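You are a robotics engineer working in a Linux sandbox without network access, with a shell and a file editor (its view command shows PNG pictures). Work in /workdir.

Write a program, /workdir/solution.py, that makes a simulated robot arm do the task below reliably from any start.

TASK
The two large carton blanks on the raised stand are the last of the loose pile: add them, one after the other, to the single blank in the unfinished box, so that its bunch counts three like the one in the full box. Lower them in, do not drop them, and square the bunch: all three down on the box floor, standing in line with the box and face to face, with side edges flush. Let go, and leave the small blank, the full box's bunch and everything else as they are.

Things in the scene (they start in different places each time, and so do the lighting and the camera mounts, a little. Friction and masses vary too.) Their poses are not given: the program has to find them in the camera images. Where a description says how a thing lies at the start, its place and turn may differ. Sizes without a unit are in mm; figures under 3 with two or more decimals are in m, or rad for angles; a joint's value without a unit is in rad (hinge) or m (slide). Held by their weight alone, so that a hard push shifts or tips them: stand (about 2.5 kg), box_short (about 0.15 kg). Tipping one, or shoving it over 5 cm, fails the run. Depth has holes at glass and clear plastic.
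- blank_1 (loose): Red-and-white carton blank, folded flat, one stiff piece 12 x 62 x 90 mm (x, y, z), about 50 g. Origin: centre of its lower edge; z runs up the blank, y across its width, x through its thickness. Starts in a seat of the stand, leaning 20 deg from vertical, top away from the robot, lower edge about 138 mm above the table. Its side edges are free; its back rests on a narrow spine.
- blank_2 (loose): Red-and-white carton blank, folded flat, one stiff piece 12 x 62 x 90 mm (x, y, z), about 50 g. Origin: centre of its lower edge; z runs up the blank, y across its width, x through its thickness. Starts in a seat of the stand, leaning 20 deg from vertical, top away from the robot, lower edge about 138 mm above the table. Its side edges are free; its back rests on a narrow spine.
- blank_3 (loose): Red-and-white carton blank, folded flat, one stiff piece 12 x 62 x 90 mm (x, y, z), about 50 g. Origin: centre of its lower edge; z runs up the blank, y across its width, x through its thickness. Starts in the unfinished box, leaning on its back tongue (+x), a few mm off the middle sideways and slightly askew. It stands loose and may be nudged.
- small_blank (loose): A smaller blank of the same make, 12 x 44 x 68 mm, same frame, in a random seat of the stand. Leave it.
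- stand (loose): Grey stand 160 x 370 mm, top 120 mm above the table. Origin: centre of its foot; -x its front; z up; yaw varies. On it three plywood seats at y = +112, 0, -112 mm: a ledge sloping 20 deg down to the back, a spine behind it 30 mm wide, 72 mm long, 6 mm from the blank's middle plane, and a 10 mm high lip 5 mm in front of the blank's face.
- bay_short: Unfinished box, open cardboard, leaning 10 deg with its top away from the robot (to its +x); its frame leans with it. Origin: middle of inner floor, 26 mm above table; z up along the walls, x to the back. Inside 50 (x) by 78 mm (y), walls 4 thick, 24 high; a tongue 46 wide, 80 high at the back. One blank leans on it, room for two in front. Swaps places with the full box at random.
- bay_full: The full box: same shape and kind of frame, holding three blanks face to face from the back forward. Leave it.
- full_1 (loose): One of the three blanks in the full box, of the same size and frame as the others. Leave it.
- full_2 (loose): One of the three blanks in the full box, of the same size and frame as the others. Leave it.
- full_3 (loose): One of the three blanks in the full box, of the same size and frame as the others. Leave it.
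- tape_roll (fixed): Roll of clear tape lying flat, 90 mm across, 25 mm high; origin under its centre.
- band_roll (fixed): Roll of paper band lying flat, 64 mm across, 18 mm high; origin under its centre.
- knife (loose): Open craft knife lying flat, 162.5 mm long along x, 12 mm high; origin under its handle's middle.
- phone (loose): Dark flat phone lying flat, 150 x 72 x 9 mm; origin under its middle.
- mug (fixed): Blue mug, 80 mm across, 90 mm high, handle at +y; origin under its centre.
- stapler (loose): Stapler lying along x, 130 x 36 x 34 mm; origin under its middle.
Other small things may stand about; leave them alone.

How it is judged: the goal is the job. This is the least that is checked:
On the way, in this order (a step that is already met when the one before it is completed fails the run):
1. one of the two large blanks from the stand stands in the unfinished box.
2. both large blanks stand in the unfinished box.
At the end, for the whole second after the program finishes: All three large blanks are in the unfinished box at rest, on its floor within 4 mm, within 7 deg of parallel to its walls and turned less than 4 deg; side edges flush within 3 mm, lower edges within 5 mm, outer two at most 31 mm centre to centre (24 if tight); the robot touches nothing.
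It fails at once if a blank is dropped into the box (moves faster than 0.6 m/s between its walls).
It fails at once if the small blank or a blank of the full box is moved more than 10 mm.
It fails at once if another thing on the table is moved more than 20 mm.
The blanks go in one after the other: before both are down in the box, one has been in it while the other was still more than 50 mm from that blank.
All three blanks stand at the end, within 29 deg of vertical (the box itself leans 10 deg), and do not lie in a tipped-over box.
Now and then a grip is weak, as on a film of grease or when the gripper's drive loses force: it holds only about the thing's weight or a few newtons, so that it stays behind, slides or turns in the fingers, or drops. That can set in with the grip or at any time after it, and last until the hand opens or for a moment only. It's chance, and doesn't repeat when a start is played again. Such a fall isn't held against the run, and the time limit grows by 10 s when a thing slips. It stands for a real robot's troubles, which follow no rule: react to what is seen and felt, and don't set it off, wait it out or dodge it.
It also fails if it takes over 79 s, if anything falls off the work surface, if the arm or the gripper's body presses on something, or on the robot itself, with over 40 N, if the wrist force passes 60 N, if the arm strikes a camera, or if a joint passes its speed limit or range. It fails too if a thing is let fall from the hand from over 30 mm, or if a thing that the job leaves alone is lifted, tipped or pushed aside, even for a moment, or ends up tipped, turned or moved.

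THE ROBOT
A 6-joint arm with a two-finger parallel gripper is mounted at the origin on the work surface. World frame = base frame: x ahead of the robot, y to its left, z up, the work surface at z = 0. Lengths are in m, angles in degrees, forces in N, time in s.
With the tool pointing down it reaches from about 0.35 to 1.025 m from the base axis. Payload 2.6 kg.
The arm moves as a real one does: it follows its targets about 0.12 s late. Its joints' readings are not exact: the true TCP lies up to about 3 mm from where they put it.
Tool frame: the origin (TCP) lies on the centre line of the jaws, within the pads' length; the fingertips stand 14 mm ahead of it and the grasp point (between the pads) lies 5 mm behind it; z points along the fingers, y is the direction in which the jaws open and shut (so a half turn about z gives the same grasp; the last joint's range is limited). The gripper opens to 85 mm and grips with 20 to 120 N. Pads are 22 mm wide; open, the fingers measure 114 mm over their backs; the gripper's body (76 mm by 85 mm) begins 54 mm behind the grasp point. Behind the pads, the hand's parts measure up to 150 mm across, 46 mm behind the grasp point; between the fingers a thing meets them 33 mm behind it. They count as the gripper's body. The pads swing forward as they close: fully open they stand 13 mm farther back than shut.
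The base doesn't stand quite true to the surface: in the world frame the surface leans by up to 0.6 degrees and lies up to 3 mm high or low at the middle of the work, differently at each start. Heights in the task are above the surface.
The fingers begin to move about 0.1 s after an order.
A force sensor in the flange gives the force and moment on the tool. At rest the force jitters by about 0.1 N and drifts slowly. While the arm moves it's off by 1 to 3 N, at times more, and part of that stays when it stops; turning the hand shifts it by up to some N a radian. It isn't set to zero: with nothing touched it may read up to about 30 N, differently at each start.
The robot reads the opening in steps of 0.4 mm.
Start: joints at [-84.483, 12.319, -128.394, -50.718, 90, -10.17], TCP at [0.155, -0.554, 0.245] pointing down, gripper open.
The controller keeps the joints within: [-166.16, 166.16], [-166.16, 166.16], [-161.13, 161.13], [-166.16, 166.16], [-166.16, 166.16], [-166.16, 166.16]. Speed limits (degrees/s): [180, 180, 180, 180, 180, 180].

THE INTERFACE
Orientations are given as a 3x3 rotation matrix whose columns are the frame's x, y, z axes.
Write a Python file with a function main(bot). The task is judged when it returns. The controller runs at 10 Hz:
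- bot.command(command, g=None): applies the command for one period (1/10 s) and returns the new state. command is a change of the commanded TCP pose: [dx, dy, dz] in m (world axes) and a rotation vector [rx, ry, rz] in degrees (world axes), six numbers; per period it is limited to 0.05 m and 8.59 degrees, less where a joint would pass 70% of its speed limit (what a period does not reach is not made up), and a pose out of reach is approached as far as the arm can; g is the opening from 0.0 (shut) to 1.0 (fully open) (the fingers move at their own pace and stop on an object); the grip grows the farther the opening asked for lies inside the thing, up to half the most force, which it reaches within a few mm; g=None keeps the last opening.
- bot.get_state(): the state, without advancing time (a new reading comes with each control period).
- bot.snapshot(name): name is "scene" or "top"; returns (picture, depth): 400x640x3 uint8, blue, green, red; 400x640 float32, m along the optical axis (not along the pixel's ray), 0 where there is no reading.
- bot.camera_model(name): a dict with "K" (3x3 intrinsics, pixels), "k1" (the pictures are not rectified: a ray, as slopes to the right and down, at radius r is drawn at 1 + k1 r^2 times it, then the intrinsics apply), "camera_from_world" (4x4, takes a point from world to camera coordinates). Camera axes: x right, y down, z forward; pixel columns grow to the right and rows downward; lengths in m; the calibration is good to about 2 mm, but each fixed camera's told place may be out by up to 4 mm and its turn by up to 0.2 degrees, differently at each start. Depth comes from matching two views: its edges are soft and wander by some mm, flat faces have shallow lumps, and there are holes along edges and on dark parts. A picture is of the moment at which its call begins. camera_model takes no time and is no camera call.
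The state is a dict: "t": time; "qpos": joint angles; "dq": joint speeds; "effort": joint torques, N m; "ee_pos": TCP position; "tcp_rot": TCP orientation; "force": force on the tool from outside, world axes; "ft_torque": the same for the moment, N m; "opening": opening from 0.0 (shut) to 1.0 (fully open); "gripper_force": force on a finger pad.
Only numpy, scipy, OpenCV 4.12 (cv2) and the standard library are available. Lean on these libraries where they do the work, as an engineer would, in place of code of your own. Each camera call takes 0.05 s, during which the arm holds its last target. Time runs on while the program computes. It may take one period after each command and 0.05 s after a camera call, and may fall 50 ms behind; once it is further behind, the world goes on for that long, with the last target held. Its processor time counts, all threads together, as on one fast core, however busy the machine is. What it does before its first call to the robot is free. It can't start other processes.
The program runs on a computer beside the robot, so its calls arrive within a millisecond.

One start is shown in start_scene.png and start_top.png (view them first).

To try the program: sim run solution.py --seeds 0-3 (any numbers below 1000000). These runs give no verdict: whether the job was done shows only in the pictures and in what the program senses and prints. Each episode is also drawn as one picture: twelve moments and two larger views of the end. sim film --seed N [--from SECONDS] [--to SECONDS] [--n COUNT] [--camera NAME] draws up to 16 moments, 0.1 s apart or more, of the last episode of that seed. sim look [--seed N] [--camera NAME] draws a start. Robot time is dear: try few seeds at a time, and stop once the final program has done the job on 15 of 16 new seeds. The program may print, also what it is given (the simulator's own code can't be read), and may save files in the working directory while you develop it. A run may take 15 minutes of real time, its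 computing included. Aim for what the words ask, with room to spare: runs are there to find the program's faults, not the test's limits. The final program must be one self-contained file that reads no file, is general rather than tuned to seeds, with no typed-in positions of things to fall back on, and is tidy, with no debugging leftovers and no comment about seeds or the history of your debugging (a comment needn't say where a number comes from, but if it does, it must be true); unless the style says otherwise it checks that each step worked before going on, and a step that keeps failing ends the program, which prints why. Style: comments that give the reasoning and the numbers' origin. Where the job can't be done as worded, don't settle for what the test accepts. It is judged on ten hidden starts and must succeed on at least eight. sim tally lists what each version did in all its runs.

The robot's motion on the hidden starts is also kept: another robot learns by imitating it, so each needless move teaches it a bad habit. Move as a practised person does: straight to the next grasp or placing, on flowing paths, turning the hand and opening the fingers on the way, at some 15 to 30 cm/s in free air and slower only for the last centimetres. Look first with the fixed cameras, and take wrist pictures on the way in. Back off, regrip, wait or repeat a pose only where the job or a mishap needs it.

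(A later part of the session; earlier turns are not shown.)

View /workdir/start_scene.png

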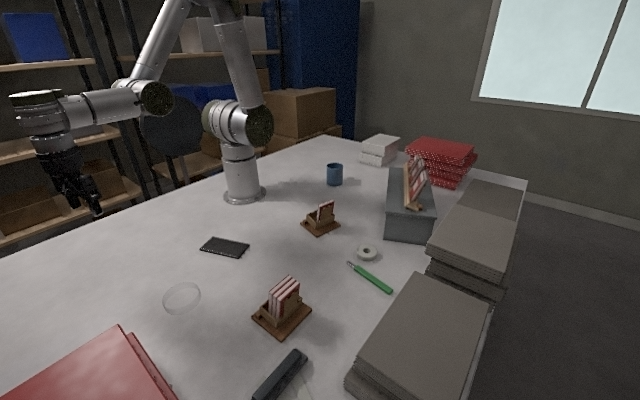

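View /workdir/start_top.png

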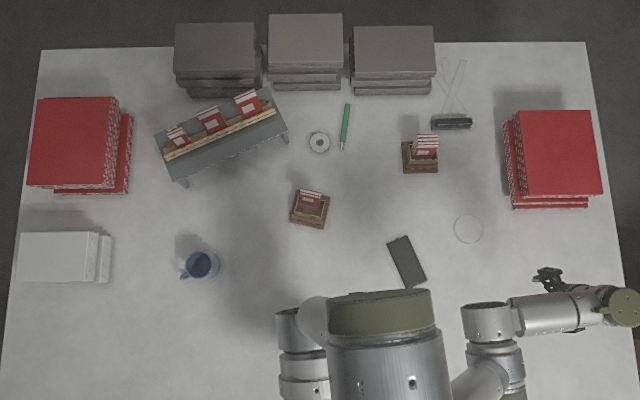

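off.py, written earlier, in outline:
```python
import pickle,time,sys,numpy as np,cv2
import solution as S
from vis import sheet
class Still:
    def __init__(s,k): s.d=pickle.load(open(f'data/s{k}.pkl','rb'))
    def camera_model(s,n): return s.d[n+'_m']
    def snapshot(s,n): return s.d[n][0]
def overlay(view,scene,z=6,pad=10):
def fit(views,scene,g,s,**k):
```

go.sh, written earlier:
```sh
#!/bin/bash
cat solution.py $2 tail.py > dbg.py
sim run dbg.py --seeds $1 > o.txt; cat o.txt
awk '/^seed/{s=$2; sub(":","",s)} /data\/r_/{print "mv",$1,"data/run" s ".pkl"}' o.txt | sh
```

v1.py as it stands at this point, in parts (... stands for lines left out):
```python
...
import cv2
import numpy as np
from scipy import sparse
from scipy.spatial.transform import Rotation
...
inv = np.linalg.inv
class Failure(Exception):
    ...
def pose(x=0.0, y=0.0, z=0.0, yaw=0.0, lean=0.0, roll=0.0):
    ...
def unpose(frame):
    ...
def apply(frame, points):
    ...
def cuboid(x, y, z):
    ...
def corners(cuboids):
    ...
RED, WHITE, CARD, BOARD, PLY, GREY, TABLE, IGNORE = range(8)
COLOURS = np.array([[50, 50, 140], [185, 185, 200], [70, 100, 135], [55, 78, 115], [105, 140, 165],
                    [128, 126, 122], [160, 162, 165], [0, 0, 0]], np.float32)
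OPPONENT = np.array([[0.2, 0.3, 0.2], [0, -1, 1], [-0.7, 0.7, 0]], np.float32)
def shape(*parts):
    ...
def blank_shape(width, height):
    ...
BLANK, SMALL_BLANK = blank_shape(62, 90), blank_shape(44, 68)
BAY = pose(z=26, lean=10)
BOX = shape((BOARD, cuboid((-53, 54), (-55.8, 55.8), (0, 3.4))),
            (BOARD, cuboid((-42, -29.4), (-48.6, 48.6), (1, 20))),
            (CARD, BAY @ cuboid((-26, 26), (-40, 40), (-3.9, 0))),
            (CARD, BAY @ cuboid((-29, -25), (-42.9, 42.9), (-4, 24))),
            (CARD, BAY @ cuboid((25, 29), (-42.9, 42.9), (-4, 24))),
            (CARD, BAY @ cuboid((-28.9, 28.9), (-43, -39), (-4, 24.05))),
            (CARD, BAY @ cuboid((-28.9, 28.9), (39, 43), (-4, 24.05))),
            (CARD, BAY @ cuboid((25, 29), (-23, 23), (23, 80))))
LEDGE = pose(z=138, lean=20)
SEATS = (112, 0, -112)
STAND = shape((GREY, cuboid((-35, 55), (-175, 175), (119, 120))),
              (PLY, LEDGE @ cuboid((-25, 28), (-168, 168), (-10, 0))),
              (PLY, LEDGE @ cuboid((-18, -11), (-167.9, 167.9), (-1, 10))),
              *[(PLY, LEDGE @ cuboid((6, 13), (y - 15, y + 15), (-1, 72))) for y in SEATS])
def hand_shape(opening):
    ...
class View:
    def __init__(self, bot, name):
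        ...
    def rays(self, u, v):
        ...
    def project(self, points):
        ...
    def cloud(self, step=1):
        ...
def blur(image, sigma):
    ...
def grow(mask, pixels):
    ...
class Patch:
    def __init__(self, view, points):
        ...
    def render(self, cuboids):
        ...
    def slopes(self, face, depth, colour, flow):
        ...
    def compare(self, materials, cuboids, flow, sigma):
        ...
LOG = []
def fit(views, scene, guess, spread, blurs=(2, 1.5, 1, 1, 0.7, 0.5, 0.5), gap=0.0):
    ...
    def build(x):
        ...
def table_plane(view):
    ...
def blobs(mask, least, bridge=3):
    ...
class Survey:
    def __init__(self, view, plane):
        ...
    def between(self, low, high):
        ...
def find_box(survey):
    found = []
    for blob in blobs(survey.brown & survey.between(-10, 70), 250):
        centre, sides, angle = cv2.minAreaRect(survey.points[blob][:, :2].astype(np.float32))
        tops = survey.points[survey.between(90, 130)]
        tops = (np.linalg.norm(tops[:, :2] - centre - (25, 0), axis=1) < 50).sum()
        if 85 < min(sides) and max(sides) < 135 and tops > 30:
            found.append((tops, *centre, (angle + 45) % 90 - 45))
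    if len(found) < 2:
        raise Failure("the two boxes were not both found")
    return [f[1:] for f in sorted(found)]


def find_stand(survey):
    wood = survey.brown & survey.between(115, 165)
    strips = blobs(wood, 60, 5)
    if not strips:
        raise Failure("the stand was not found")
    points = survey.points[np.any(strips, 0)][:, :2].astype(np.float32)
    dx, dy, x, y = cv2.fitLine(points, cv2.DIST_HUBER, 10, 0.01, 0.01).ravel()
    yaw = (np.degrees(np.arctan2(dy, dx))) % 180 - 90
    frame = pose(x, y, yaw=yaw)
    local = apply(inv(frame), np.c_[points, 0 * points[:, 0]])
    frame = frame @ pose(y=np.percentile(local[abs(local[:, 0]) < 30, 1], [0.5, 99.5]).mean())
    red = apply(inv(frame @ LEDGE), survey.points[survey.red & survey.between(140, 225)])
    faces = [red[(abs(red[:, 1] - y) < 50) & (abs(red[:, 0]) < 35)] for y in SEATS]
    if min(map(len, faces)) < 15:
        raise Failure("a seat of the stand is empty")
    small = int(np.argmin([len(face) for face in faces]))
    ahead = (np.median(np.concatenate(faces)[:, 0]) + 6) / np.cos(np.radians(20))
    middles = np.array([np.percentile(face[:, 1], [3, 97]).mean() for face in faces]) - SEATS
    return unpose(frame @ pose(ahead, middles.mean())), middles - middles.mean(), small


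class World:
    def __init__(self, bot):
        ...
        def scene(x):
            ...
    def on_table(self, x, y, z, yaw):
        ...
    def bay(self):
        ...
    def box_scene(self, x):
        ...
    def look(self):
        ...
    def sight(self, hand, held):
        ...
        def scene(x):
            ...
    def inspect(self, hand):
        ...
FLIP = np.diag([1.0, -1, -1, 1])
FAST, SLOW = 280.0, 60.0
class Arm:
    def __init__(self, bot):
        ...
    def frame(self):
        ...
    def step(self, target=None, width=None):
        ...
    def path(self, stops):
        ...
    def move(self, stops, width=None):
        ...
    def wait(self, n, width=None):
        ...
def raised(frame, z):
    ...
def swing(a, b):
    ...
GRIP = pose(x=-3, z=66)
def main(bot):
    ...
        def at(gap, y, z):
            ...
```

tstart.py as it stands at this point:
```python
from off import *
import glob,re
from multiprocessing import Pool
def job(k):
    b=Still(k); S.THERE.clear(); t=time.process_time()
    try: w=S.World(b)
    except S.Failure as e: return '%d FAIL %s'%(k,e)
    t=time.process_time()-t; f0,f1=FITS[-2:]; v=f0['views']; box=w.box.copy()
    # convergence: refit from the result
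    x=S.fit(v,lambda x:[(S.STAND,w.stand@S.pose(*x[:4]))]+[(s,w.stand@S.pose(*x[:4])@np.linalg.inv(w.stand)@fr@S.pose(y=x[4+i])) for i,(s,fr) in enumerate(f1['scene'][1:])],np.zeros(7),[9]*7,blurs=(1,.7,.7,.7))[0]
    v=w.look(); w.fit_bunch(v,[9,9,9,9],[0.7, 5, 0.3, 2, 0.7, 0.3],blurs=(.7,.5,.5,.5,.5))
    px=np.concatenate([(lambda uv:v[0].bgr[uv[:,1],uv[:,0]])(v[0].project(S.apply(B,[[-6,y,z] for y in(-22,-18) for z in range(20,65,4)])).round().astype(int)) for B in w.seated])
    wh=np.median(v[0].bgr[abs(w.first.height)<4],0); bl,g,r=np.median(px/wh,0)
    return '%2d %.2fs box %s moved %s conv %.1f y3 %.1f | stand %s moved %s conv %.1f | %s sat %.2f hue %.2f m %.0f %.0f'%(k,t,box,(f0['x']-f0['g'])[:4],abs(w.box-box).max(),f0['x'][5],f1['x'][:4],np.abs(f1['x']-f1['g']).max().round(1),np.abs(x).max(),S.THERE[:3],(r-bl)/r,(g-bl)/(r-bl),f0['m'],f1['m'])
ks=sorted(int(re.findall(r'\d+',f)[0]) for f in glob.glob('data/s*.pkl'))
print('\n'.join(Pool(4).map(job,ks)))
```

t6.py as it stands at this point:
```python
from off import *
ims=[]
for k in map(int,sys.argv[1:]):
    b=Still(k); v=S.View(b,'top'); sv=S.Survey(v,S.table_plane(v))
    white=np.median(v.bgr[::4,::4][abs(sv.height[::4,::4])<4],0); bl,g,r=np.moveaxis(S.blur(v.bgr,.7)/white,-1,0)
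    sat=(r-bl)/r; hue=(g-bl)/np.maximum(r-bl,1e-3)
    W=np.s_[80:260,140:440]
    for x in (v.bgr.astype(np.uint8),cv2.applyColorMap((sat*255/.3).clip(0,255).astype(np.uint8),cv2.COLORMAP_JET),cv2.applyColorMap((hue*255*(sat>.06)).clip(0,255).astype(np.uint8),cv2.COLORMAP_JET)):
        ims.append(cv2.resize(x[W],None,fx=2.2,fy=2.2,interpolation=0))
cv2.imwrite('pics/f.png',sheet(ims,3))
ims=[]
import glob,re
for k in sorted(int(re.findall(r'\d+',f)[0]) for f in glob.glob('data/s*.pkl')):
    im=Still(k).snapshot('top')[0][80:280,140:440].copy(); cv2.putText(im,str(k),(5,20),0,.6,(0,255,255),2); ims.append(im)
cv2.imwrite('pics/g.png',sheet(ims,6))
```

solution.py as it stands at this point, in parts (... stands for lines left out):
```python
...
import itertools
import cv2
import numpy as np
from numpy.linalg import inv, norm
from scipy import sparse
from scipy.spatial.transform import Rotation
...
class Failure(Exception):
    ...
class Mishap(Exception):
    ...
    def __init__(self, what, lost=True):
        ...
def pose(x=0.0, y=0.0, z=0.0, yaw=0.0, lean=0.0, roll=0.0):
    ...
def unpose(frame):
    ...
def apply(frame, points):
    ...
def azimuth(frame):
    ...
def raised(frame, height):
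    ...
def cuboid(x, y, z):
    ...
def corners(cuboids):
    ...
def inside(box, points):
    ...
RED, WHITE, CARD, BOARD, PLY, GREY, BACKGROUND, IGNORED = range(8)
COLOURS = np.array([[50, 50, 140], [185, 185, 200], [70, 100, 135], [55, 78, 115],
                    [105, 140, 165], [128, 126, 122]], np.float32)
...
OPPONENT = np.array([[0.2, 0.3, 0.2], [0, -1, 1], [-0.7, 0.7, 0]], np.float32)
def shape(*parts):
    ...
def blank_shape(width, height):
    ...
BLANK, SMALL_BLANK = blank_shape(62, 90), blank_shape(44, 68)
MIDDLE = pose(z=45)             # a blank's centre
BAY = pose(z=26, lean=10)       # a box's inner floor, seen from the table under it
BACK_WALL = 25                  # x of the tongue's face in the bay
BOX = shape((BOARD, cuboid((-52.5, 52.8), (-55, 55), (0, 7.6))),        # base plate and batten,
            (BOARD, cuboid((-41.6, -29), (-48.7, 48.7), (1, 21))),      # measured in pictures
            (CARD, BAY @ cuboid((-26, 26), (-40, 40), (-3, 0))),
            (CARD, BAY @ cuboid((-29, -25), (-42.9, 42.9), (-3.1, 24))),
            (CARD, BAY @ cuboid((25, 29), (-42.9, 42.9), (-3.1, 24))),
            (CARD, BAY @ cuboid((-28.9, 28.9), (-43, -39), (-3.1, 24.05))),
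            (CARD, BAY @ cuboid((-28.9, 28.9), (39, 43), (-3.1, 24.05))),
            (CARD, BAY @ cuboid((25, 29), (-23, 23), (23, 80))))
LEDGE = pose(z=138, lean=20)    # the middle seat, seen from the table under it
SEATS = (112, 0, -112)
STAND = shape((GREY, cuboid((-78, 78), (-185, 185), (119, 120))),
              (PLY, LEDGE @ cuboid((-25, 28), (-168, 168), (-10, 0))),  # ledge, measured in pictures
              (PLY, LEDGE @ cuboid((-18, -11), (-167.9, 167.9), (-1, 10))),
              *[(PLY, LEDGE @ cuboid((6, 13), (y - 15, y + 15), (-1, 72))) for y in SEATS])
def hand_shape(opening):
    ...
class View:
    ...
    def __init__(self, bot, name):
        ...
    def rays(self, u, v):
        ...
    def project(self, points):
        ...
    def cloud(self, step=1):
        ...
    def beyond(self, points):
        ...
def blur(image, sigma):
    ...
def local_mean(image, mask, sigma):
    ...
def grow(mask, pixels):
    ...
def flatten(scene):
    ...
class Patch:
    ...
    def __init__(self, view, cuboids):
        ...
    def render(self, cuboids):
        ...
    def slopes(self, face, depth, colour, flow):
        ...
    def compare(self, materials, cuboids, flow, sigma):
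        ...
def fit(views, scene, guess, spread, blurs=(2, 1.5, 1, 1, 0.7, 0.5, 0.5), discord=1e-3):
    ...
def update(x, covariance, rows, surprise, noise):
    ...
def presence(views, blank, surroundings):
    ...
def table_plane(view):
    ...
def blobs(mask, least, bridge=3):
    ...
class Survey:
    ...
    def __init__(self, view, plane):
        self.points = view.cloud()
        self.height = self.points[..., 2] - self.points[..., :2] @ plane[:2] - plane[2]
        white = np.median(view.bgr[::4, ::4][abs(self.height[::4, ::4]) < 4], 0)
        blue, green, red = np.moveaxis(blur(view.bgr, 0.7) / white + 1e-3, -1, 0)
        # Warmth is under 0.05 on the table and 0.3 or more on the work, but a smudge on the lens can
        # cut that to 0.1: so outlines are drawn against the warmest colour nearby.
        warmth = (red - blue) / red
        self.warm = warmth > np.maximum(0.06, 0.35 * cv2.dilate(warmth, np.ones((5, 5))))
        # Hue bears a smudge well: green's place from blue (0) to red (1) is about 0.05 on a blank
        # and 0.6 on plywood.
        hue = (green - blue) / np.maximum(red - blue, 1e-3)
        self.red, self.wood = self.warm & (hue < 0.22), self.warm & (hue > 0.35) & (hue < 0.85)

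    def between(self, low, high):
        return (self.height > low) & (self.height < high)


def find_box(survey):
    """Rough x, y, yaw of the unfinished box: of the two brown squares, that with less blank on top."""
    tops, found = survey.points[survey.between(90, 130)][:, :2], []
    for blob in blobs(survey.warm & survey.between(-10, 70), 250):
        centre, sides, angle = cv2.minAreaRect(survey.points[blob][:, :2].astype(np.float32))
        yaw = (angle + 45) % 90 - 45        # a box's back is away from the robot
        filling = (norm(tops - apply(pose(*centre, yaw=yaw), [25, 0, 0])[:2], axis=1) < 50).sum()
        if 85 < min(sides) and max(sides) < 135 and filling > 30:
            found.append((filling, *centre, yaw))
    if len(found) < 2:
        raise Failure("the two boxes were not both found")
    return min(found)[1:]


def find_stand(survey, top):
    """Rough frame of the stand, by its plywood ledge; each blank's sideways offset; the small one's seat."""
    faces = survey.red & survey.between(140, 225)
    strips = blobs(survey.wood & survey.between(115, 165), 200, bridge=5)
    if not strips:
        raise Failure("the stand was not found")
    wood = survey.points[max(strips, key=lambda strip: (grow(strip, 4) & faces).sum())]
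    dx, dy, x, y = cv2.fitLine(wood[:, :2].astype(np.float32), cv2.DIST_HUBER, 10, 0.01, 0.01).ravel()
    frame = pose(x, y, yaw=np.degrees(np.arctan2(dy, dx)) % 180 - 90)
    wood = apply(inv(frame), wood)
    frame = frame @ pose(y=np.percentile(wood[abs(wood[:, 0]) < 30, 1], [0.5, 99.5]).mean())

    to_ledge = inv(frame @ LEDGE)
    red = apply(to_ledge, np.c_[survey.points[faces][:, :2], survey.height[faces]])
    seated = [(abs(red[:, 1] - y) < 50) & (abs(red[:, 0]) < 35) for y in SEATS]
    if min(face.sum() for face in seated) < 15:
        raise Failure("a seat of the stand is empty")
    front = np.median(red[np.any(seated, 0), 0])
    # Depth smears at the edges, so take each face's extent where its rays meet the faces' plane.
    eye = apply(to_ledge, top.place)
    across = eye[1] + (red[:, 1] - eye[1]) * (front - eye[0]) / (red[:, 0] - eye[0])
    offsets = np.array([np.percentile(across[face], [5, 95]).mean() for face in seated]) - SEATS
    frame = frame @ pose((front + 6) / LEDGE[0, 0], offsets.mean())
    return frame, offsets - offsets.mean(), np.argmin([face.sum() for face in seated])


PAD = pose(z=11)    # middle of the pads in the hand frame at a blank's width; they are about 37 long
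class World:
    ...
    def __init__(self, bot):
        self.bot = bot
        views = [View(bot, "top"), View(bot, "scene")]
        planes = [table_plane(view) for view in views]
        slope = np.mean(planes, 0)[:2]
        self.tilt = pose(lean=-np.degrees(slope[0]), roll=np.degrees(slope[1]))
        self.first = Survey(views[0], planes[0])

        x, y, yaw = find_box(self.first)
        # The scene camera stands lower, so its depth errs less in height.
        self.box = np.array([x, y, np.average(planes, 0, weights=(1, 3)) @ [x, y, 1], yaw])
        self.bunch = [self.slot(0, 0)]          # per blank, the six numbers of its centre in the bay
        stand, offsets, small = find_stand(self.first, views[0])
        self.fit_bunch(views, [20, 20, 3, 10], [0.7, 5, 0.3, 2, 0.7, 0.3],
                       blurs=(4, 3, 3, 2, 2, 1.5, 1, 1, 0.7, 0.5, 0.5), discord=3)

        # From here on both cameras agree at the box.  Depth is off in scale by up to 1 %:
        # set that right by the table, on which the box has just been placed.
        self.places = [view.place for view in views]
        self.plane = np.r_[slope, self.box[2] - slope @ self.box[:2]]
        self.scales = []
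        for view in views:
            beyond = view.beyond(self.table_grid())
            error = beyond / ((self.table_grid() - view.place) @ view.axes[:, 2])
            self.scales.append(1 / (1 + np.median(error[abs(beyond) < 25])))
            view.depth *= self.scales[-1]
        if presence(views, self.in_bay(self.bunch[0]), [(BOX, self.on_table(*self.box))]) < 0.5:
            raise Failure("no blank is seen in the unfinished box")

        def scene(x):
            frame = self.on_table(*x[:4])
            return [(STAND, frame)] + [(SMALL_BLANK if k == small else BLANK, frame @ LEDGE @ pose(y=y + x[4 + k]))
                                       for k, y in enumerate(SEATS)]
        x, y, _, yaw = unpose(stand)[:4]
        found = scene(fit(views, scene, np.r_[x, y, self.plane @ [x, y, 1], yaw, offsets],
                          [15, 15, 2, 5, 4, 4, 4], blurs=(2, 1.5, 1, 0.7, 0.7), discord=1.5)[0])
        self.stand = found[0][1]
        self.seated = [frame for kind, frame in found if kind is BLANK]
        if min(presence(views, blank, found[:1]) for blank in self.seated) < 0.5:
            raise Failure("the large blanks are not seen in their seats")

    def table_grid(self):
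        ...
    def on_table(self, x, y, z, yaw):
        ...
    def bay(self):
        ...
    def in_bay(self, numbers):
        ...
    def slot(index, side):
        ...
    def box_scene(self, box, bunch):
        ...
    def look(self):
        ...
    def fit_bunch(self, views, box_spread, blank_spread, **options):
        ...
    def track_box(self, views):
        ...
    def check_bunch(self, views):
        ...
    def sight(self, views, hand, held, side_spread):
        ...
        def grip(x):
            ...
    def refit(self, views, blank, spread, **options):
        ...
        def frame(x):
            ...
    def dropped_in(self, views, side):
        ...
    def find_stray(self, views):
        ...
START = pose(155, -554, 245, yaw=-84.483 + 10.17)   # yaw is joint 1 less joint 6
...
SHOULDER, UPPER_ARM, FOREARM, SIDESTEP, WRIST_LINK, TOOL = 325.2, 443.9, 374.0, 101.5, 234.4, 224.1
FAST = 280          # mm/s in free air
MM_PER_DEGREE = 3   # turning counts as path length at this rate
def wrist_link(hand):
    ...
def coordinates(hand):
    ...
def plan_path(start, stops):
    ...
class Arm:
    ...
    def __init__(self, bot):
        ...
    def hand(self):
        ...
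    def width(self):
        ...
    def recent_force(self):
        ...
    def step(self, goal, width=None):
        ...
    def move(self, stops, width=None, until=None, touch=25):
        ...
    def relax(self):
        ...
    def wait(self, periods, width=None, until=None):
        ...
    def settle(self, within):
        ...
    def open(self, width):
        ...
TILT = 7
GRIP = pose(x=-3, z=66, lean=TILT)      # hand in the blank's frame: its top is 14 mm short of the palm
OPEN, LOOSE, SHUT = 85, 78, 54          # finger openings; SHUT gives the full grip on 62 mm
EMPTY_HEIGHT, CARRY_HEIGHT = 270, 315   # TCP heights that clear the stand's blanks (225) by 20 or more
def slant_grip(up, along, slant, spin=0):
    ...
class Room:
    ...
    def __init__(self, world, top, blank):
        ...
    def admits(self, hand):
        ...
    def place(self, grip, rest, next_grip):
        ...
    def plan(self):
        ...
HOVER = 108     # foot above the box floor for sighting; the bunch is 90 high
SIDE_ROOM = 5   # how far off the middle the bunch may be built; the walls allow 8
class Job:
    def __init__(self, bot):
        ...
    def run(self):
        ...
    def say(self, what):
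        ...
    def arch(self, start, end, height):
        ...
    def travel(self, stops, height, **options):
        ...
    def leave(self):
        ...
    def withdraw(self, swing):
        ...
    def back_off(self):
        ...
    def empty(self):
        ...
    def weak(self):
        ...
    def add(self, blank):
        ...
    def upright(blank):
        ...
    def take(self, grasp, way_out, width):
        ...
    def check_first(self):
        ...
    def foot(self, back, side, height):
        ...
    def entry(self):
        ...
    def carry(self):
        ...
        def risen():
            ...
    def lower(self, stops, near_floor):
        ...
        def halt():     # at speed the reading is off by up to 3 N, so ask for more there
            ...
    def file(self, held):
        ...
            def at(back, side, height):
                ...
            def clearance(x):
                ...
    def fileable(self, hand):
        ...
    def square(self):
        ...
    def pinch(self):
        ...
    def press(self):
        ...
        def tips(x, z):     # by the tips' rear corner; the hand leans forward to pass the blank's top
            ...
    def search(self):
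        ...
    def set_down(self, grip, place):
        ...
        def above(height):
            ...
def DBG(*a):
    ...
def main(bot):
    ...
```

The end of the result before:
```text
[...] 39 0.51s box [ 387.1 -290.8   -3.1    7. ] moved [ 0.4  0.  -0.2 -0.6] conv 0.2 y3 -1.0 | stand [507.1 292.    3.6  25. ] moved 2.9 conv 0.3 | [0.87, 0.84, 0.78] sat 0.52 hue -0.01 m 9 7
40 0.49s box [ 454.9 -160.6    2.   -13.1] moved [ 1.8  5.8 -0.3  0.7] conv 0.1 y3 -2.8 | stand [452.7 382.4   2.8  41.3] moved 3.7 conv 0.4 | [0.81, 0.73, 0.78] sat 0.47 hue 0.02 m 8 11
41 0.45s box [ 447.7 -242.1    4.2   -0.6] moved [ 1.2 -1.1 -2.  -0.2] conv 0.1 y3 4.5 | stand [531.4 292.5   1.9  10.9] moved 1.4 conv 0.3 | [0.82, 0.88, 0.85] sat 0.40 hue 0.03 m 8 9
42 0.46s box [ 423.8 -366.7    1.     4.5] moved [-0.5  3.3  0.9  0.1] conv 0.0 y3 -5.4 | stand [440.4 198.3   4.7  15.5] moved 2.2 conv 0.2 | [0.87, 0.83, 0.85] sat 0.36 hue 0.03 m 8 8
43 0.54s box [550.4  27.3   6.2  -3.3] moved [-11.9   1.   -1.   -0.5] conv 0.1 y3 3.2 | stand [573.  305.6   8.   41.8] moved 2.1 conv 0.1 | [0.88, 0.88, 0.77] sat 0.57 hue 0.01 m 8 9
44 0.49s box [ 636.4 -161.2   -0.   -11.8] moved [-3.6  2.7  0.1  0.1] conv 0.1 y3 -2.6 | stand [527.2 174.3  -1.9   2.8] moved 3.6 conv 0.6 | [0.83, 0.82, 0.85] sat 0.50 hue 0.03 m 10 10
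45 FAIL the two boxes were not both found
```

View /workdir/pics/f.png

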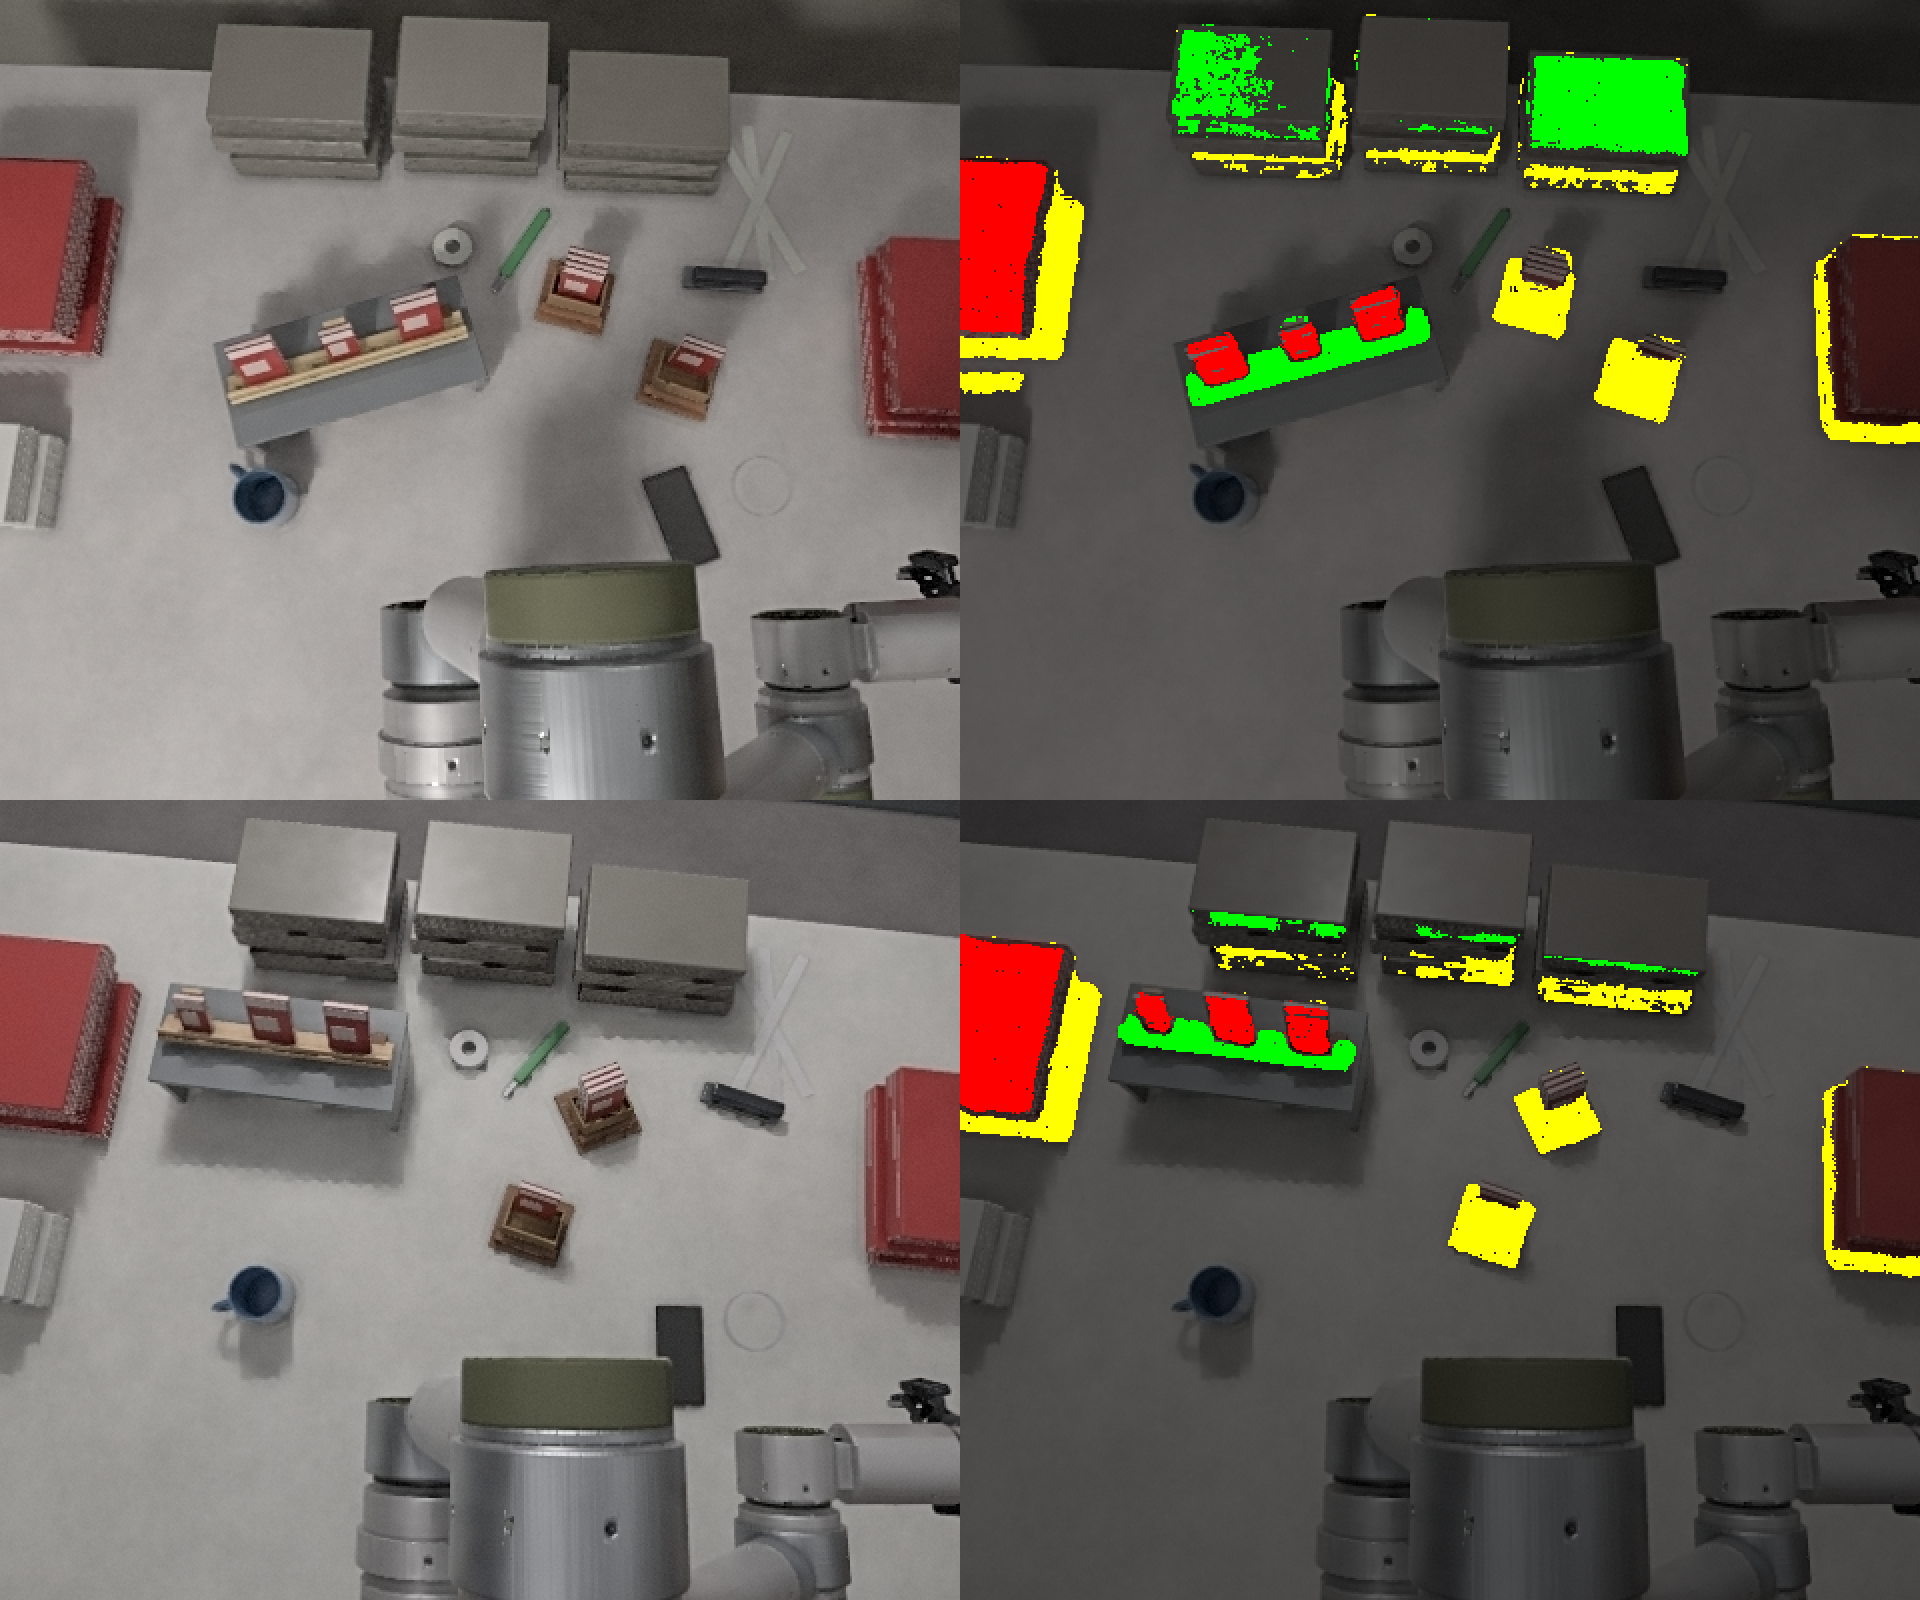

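```bash
cd /workdir && export OMP_NUM_THREADS=1 OPENBLAS_NUM_THREADS=1 && python - <<'E'
s=open('solution.py').read()
old=s[s.index("        self.warm = warmth"):s.index("    def between(self")]
new='''        warm = warmth > np.maximum(0.07, 0.35 * cv2.dilate(warmth, np.ones((7, 7))))
        # Hue bears a smudge well: green's place from blue (0) to red (1) is about 0 on a blank,
        # 0.25 to 0.5 on a box and 0.6 on plywood.
        hue = (green - blue) / np.maximum(red - blue, 1e-3)
        self.red, self.brown = warm & (hue < 0.18), warm & (hue > 0.18) & (hue < 0.85)

'''
s=s.replace(old,new)
s=s.replace("blobs(survey.warm & survey.between(-10, 70), 250)","blobs(survey.brown & survey.between(-10, 60), 250)")
s=s.replace("survey.wood","survey.brown")
s=s.replace("if 85 < min(sides) and max(sides) < 135 and filling > 30","if 80 < min(sides) and max(sides) < 150 and filling > 30")
open('solution.py','w').write(s)
E
cat > t7.py <<'E'
from off import *
import glob,re,copy
from multiprocessing import Pool
def smudge(b,name,pt,rng,a):
    v=S.View(b,name); u0,v0=v.project(np.array(pt))+rng.normal(0,10,2)
    im,d=b.d[name][0]; im=im.astype(np.float32); yy,xx=np.indices(d.shape)
    w=a*np.exp(-((xx-u0)**2+(yy-v0)**2)/2/rng.uniform(18,35)**2)[...,None]
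    veil=np.median(im[100:260,160:480].reshape(-1,3),0)*1.1
    b.d[name]=[((im*(1-w)+w*(0.8*veil+.2*S.blur(im,6))).clip(0,255).astype(np.uint8),d)]
def job(k):
    rng=np.random.default_rng(k)
    try: w=S.World(Still(k))
    except S.Failure as e: return '%d FAIL %s'%(k,e)
    s='%2d coarse %s %.1f m %.0f %.0f|'%(k,(FITS[-2]['x']-FITS[-2]['g'])[:4],abs(FITS[-1]['x']-FITS[-1]['g']).max(),FITS[-2]['m'],FITS[-1]['m'])
    for name,pt in (('top',w.bay()[:3,3]),('top',w.seated[0][:3,3]),('top',w.seated[1][:3,3]),('scene',w.bay()[:3,3]),('scene',w.seated[1][:3,3])):
        b=Still(k); smudge(b,name,pt,rng,.6)
        try:
            u=S.World(b); s+=' %.1f/%.1f'%(abs(u.box-w.box).max(),abs(np.array(u.seated)-w.seated).max())
        except S.Failure as e: s+=' FAIL(%s)'%e
    return s
ks=sorted(int(re.findall(r'\d+',f)[0]) for f in glob.glob('data/s*.pkl'))
print('\n'.join(Pool(4).map(job,ks)))
E
python t7.py
```

```text
 0 coarse [-5.4 -0.8  1.  -0.4] 6.2 m 8 12| 0.1/0.1 0.0/0.4 0.0/0.8 0.3/0.3 0.0/0.5
 1 coarse [-2.7 -1.5  0.6  0.6] 5.0 m 9 12| 0.4/0.2 0.0/0.3 0.0/0.7 0.1/0.0 0.1/0.6
 2 coarse [-3.2  2.6  1.9  1.6] 5.5 m 9 11| 0.2/0.2 0.0/0.4 0.0/0.3 0.9/0.6 0.0/0.4
 3 coarse [-1.   2.5  0.9  0.3] 1.8 m 10 11| 0.2/0.2 0.0/0.4 0.0/0.6 0.3/0.1 0.0/0.2
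 4 coarse [-2.   1.   1.6  1.2] 4.3 m 8 9| 0.1/0.1 0.0/0.1 0.0/0.2 0.2/0.1 0.0/0.2
 5 coarse [-1.1  1.7  0.5  0.8] 4.4 m 10 12| 0.1/0.0 0.0/0.3 0.0/0.2 0.1/0.1 0.0/0.2
 6 coarse [-1.2  2.7 -0.5 -0. ] 3.1 m 7 9| 0.3/0.4 0.0/0.1 0.0/0.2 0.7/0.4 0.0/0.4
 7 coarse [-1.6  2.2 -0.9 -0. ] 2.1 m 9 10| 0.2/0.1 0.0/0.6 0.0/0.5 0.5/0.6 0.0/0.0
 8 coarse [ 1.1 -2.  -0.  -1. ] 2.4 m 7 8| 0.1/0.1 0.0/0.4 0.0/0.2 0.1/0.0 0.0/0.2
 9 coarse [-5.8  0.2  0.2 -1.3] 7.7 m 10 12| 0.2/0.2 0.0/0.2 0.0/0.3 0.5/0.4 0.2/0.1
10 coarse [-1.8  3.8  1.3 -0.5] 4.2 m 8 9| 0.4/0.3 0.0/0.2 0.0/0.4 0.4/0.1 0.0/0.4
11 coarse [ 0.1 -0.4 -2.1  0.4] 2.6 m 8 8| 0.3/0.2 0.0/0.5 0.0/0.4 0.1/0.0 0.0/0.2
15 coarse [-1.7 -2.7 -1.8 -1. ] 2.7 m 8 7| 0.2/0.2 0.0/0.3 0.0/0.5 0.7/0.6 0.0/0.3
17 coarse [ 3.  -1.5 -3.4  1.3] 2.7 m 8 10| 0.2/0.2 0.0/0.5 0.0/0.4 0.1/0.0 0.0/0.6
18 coarse [-0.3  0.5 -1.2 -0.2] 1.6 m 8 9| 0.1/0.0 0.0/0.3 0.0/0.7 0.1/0.3 0.0/0.3
19 coarse [-5.6 -1.2 -0.7  1.2] 3.1 m 10 8| 0.2/0.2 0.0/0.4 0.0/0.4 0.6/0.4 0.0/0.2
20 coarse [-3.   2.7  2.6 -0.1] 5.6 m 8 9| 0.3/0.3 0.0/0.3 0.0/0.1 0.0/0.0 0.0/0.1
21 coarse [-0.9 -2.  -1.3 -0.2] 5.0 m 9 10| 0.6/0.2 0.0/0.3 0.0/0.3 0.4/0.3 0.0/0.3
22 coarse [-1.9  2.5  0.1  1.5] 3.2 m 9 10| 0.2/0.3 0.0/0.5 0.0/0.3 0.3/0.1 0.0/0.3
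23 coarse [-0.8  2.3 -0.9 -0.1] 2.1 m 8 9| 0.1/0.1 0.0/0.3 0.0/0.1 0.7/0.7 0.0/0.2
24 coarse [-2.   3.7 -0.4  0.2] 1.8 m 9 11| 0.3/0.3 0.0/0.5 0.0/0.5 0.5/0.3 0.0/0.2
25 coarse [-2.2  1.1 -0.2 -0.8] 4.9 m 7 7| 0.2/0.1 0.0/0.4 0.0/0.2 0.2/0.1 0.0/0.1
26 coarse [2.2 2.1 0.2 1.4] 2.0 m 8 10| 0.0/0.1 0.0/0.8 0.1/0.4 0.4/0.3 0.1/0.1
27 coarse [-1.2  1.4 -1.   0.9] 1.6 m 9 9| 0.3/0.3 0.0/0.4 0.0/0.3 0.4/0.4 0.0/0.3
28 coarse [ 0.9 -4.3 -2.6 -2.7] 4.4 m 9 8| 0.2/0.1 0.0/0.3 0.0/0.5 0.5/0.3 0.0/0.4
29 coarse [ 2.   0.3 -2.1 -0.2] 2.2 m 9 11| 0.1/0.2 0.0/0.3 0.0/0.4 0.1/0.0 0.0/0.1
30 coarse [ 2.9  1.5 -2.2 -1.2] 2.4 m 9 9| 0.5/0.2 0.0/0.3 0.0/0.6 0.6/0.6 0.0/0.4
31 coarse [-5.5 -0.8  1.1 -1.8] 3.6 m 7 7| 0.1/0.1 0.0/0.3 0.0/0.3 0.3/0.2 0.0/0.1
32 coarse [-1.5 -1.4 -1.8  2.1] 3.6 m 9 11| 0.2/0.2 0.0/0.5 0.0/0.6 0.6/0.3 0.0/0.2
33 coarse [-2.1  1.4  2.1  0.1] 3.4 m 8 10| 0.3/0.3 0.0/0.6 0.0/0.6 0.1/0.1 0.0/0.1
34 coarse [-0.3  0.3 -1.   0.3] 1.5 m 7 7| 0.1/0.0 0.0/0.3 0.0/0.5 0.3/0.2 0.0/0.1
35 coarse [-1.7 -1.8 -2.6 -0.5] 2.4 m 7 10| 0.1/0.1 0.0/0.5 0.0/0.7 0.4/0.3 0.0/0.1
36 coarse [ 2.5  2.7 -0.2  1.1] 1.5 m 9 8| 0.2/0.1 0.0/0.4 0.1/0.3 0.6/0.5 0.0/0.2
37 coarse [ 3.5 -0.3 -1.5  0.9] 2.5 m 8 10| 0.4/0.3 0.0/0.3 0.0/0.2 0.6/0.3 0.1/0.2
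38 coarse [-2.8 -1.1 -0.7 -0.2] 4.1 m 8 7| 0.1/0.0 0.0/0.6 0.0/0.5 0.3/0.2 0.0/0.2
39 coarse [-0.7 -1.  -0.2 -1.7] 2.7 m 9 7| 0.3/0.3 0.0/0.6 0.0/0.7 0.3/0.3 0.0/0.1
40 coarse [ 1.4  6.1 -0.3  0.5] 3.6 m 8 11| 0.2/0.1 0.0/0.2 0.0/0.4 0.3/0.3 0.0/0.5
41 coarse [ 1.9 -1.3 -2.   0.8] 1.2 m 8 9| 0.1/0.1 0.0/0.5 0.0/0.3 0.2/0.1 0.0/0.2
42 coarse [-0.4 -0.7  0.9  0.1] 2.6 m 8 8| 0.1/0.1 0.0/0.8 0.0/0.4 0.2/0.1 0.1/0.3
43 coarse [ 1.3  0.1 -0.9 -1. ] 2.1 m 8 9| 0.1/0.1 0.0/0.2 0.0/0.5 0.2/0.1 0.0/0.2
44 coarse [-2.3  2.5  0.1  0.2] 3.4 m 10 10| 0.1/0.1 0.0/0.4 0.0/0.3 0.4/0.2 0.1/0.2
45 coarse [-4.1  2.4  1.8 -0. ] 5.8 m 9 13| 0.3/0.3 0.0/0.8 0.0/0.8 0.6/0.9 0.0/0.4
```

```bash
cd /workdir && export OMP_NUM_THREADS=1 OPENBLAS_NUM_THREADS=1 && sed -i 's/blurs=(2, 1.5, 1, 0.7, 0.7), discord=1.5/blurs=(3, 2, 1.5, 1, 0.7, 0.7), discord=1.5/' solution.py && cat tail.py && time ./go.sh 41,45,19,9 fmt.py
```

```text

_main = main
def main(bot):
    import pickle, time, traceback
    class Rec:
        def __init__(s): s.log=[]
        def command(s,c,g=None):
            st=bot.command(c,g); s.log.append(('c',np.array(c),g,st)); return st
        def get_state(s):
            st=bot.get_state(); s.log.append(('s',st)); return st
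        def snapshot(s,n):
            r=bot.snapshot(n); s.log.append(('p',n,r)); return r
        def camera_model(s,n):
            r=bot.camera_model(n); s.log.append(('m',n,r)); return r
    r=Rec()
    try: _main(r)
    except Exception: print(traceback.format_exc())
    name='data/r_%d.pkl'%time.time_ns(); pickle.dump(r.log,open(name,'wb')); print(name)
seed 41: ran (26.81 s, 0.91 s of it while the program computed)
  peaks (forces smoothed over 0.04 s; joint_speed as a share of its limit): {'wrist_N': 15.13, 'joint_speed': 0.32}
  printed:
    start [[19.   4.5 44.9 -0.3  0.1  0. ]] [ 447.7 -242.1    4.2   -0.6]
    before [ 0.7  2.3 -1.5  0.2  0.7  0.3]
    touch True 1.8 [-0.3  3.4 -3.2  0.2  0.8  0.3] [1.4 1.4 1.8 0.5 0.7 0.5]
    pre-home [-2.1 -1.9  2.5] [-0.5 -0.1 -0. ]
    home [ 0.2  0.6 -0.5] [-0.5  0.2  0.4]
    first [[19.4  4.4 44.7  0.2 -0.2  0.1]
     [ 6.9  3.2 44.9  0.1  0.3 -0.1]] 4.5 [ 448.8 -240.2    4.2   -0.9]
    before [ 1.7  0.4 -2.9  0.5  1.5  0.4]
    touch True 1.0 [ 1.2  0.9 -3.7  0.4  1.6  0.4] [0.9 0.8 1.1 0.5 0.4 0.4]
    pre-home [-4.3 -0.8  0.6] [-0.7  0.4  0.2]
    home [ 0.8  0.3 -0.1] [0.3 1.  0.2]
    final [[19.7  3.6 44.7  0.5 -0.5 -0.2]
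     [ 7.3  3.8 45.   0.4  0.  -0.1]
     [-4.8  3.8 45.   0.3  0.  -0.2]] [ 450.5 -239.4    4.2   -1.5]
    25.2 s: done; outer centres 24.5 mm apart, side edges within 0.2 mm, lower edges within 0.3 mm, turned 0.5 deg, leaning 0.5 deg
    data/r_1799216150199313794.pkl
seed 45: ran (26.76 s, 1.06 s of it while the program computed)
  peaks (forces smoothed over 0.04 s; joint_speed as a share of its limit): {'wrist_N': 10.83, 'joint_speed': 0.27}
  printed:
    start [[19.1 -4.1 45.  -0.6 -0.2  0.1]] [ 484.4 -323.9    6.9  -15.6]
    before [ 0.8 -0.4 -5.5  0.2  0.7  0.4]
    touch True -3.1 [ 3.  -1.2 -2.7  0.3  0.8  0.4] [1.4 0.6 1.6 0.5 0.5 0.3]
    pre-home [-0.1  0.7  2.9] [-0.3  0.7 -0.7]
    home [ 0.2  0.5 -0.5] [ 0.6 -0.3  0.3]
    first [[18.4 -4.  45.   0.4  1.  -0.1]
     [ 7.3 -3.4 45.4  0.6 -0.5  0.2]] -4.1 [ 486.1 -323.9    6.9  -16.1]
    before [ 3.5 -0.6 -6.1  0.2 -0.9  0.2]
    touch True -1.3 [ 4.6 -0.9 -5.   0.2 -0.7  0.2] [1.3 0.5 1.4 0.5 0.3 0.3]
    pre-home [-3.2  3.3 -0.1] [-0.6  0.4  0.1]
    home [0.2 0.  0. ] [-0.4  0.5 -0.4]
    final [[19.2 -3.  44.9  0.4 -0.   0.1]
     [ 7.3 -2.2 45.2  0.2 -0.3  0.3]
     [-4.1 -2.3 45.2  0.3 -1.  -0.3]] [ 487.1 -324.1    6.9  -15.8]
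    25.1 s: done; outer centres 23.4 mm apart, side edges within 0.7 mm, lower edges within 0.4 mm, turned 0.4 deg, leaning 1.0 deg
    data/r_1799216152641499581.pkl
seed 19: ran (27.51 s, 1.01 s of it while the program computed)
  peaks (forces smoothed over 0.04 s; joint_speed as a share of its limit): {'wrist_N': 13.17, 'joint_speed': 0.32}
  printed:
    start [[19.1  5.  44.9  0.6 -0.1 -0.1]] [ 494.3 -268.2   -1.2  -15.7]
    before [ 0.5  3.7 -3.2  0.4  1.7  0.2]
    touch True 1.1 [-0.3  4.  -4.1  0.3  1.7  0.2] [1.5 0.7 1.6 0.5 0.5 0.4]
    pre-home [-3.6 -1.5  2.2] [-1.4 -0.6 -0.2]
    home [ 0.3  0.6 -0.6] [0.5 0.2 0.6]
    first [[18.7  5.7 44.7  0.   0.7 -0.4]
     [ 7.   5.2 45.2  0.1  0.3 -0.5]] 5.0 [ 495.4 -268.    -1.2  -16. ]
    before [ 0.3 -0.3 -4.   0.2  1.2  0.4]
    touch True 0.2 [ 0.2 -0.3 -4.1  0.2  1.2  0.4] [1.4 0.6 1.4 0.5 0.6 0.4]
    pre-home [-1.8 -2.5  3.4] [-1.1  0.3 -0.7]
    home [ 0.8  0.1 -0.1] [-0.  -0.1 -0.3]
    final [[18.8  4.9 44.8 -0.1  0.5 -0.3]
     [ 6.8  4.5 45.3  0.1  0.8 -0. ]
     [-4.6  4.6 45.1 -0.  -0.4  0.1]] [ 496.3 -267.5   -1.2  -16.1]
    25.8 s: done; outer centres 23.4 mm apart, side edges within 0.4 mm, lower edges within 0.5 mm, turned 0.1 deg, leaning 0.8 deg
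    data/r_1799216152176974519.pkl
seed 9: ran (26.56 s, 0.96 s of it while the program computed)
  peaks (forces smoothed over 0.04 s; joint_speed as a share of its limit): {'wrist_N': 11.21, 'joint_speed': 0.31}
  printed:
    start [[18.9  0.1 45.1 -0.  -0.1  0.1]] [589.6  -5.2   1.3  -9.3]
    before [ 4.8  0.3 -8.4 -0.2 -2.2  0.5]
    touch True 1.5 [ 3.8  1.7 -9.7 -0.3 -2.4  0.5] [1.3 1.8 1.6 0.5 0.5 0.5]
    pre-home [-0.9  2.   3.8] [-1.3 -0.5 -0.5]
    home [ 0.8 -0.1 -0. ] [-0.   0.1  0.6]
    first [[18.9  0.5 45.1  0.9  0.1  0.1]
     [ 7.2  0.4 45.2 -0.4  0.  -0. ]] 0.1 [590.9  -5.2   1.3  -8.3]
    before [ 2.  -0.2 -4.5 -0.3  0.7  0.3]
    touch True 0.1 [ 2.  -0.2 -4.6 -0.3  0.7  0.3] [0.8 0.9 1.  0.5 0.6 0.6]
    pre-home [-0.9 -0.1  2.9] [-0.9  0.4 -1. ]
    home [ 0.1  0.2 -0.6] [ 0.2 -0.   0.5]
    final [[19.   1.4 45.   0.2 -0.1  0.4]
     [ 6.9  1.7 45.4  0.  -0.2  0.2]
     [-4.7  1.6 45.2 -0.  -0.3 -0.1]] [592.9  -5.5   1.3  -7.7]
    24.9 s: done; outer centres 23.7 mm apart, side edges within 0.4 mm, lower edges within 0.4 mm, turned 0.2 deg, leaning 0.3 deg
    data/r_1799216154543811552.pkl
seed 9 drawn, picture: /workdir/pics/film_69_9.png
seed 19 drawn, picture: /workdir/pics/film_69_19.png
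seed 41 drawn, picture: /workdir/pics/film_69_41.png
seed 45 drawn, picture: /workdir/pics/film_69_45.png
4 run

real	0m30.044s
user	0m0.033s
sys	0m0.016s
```

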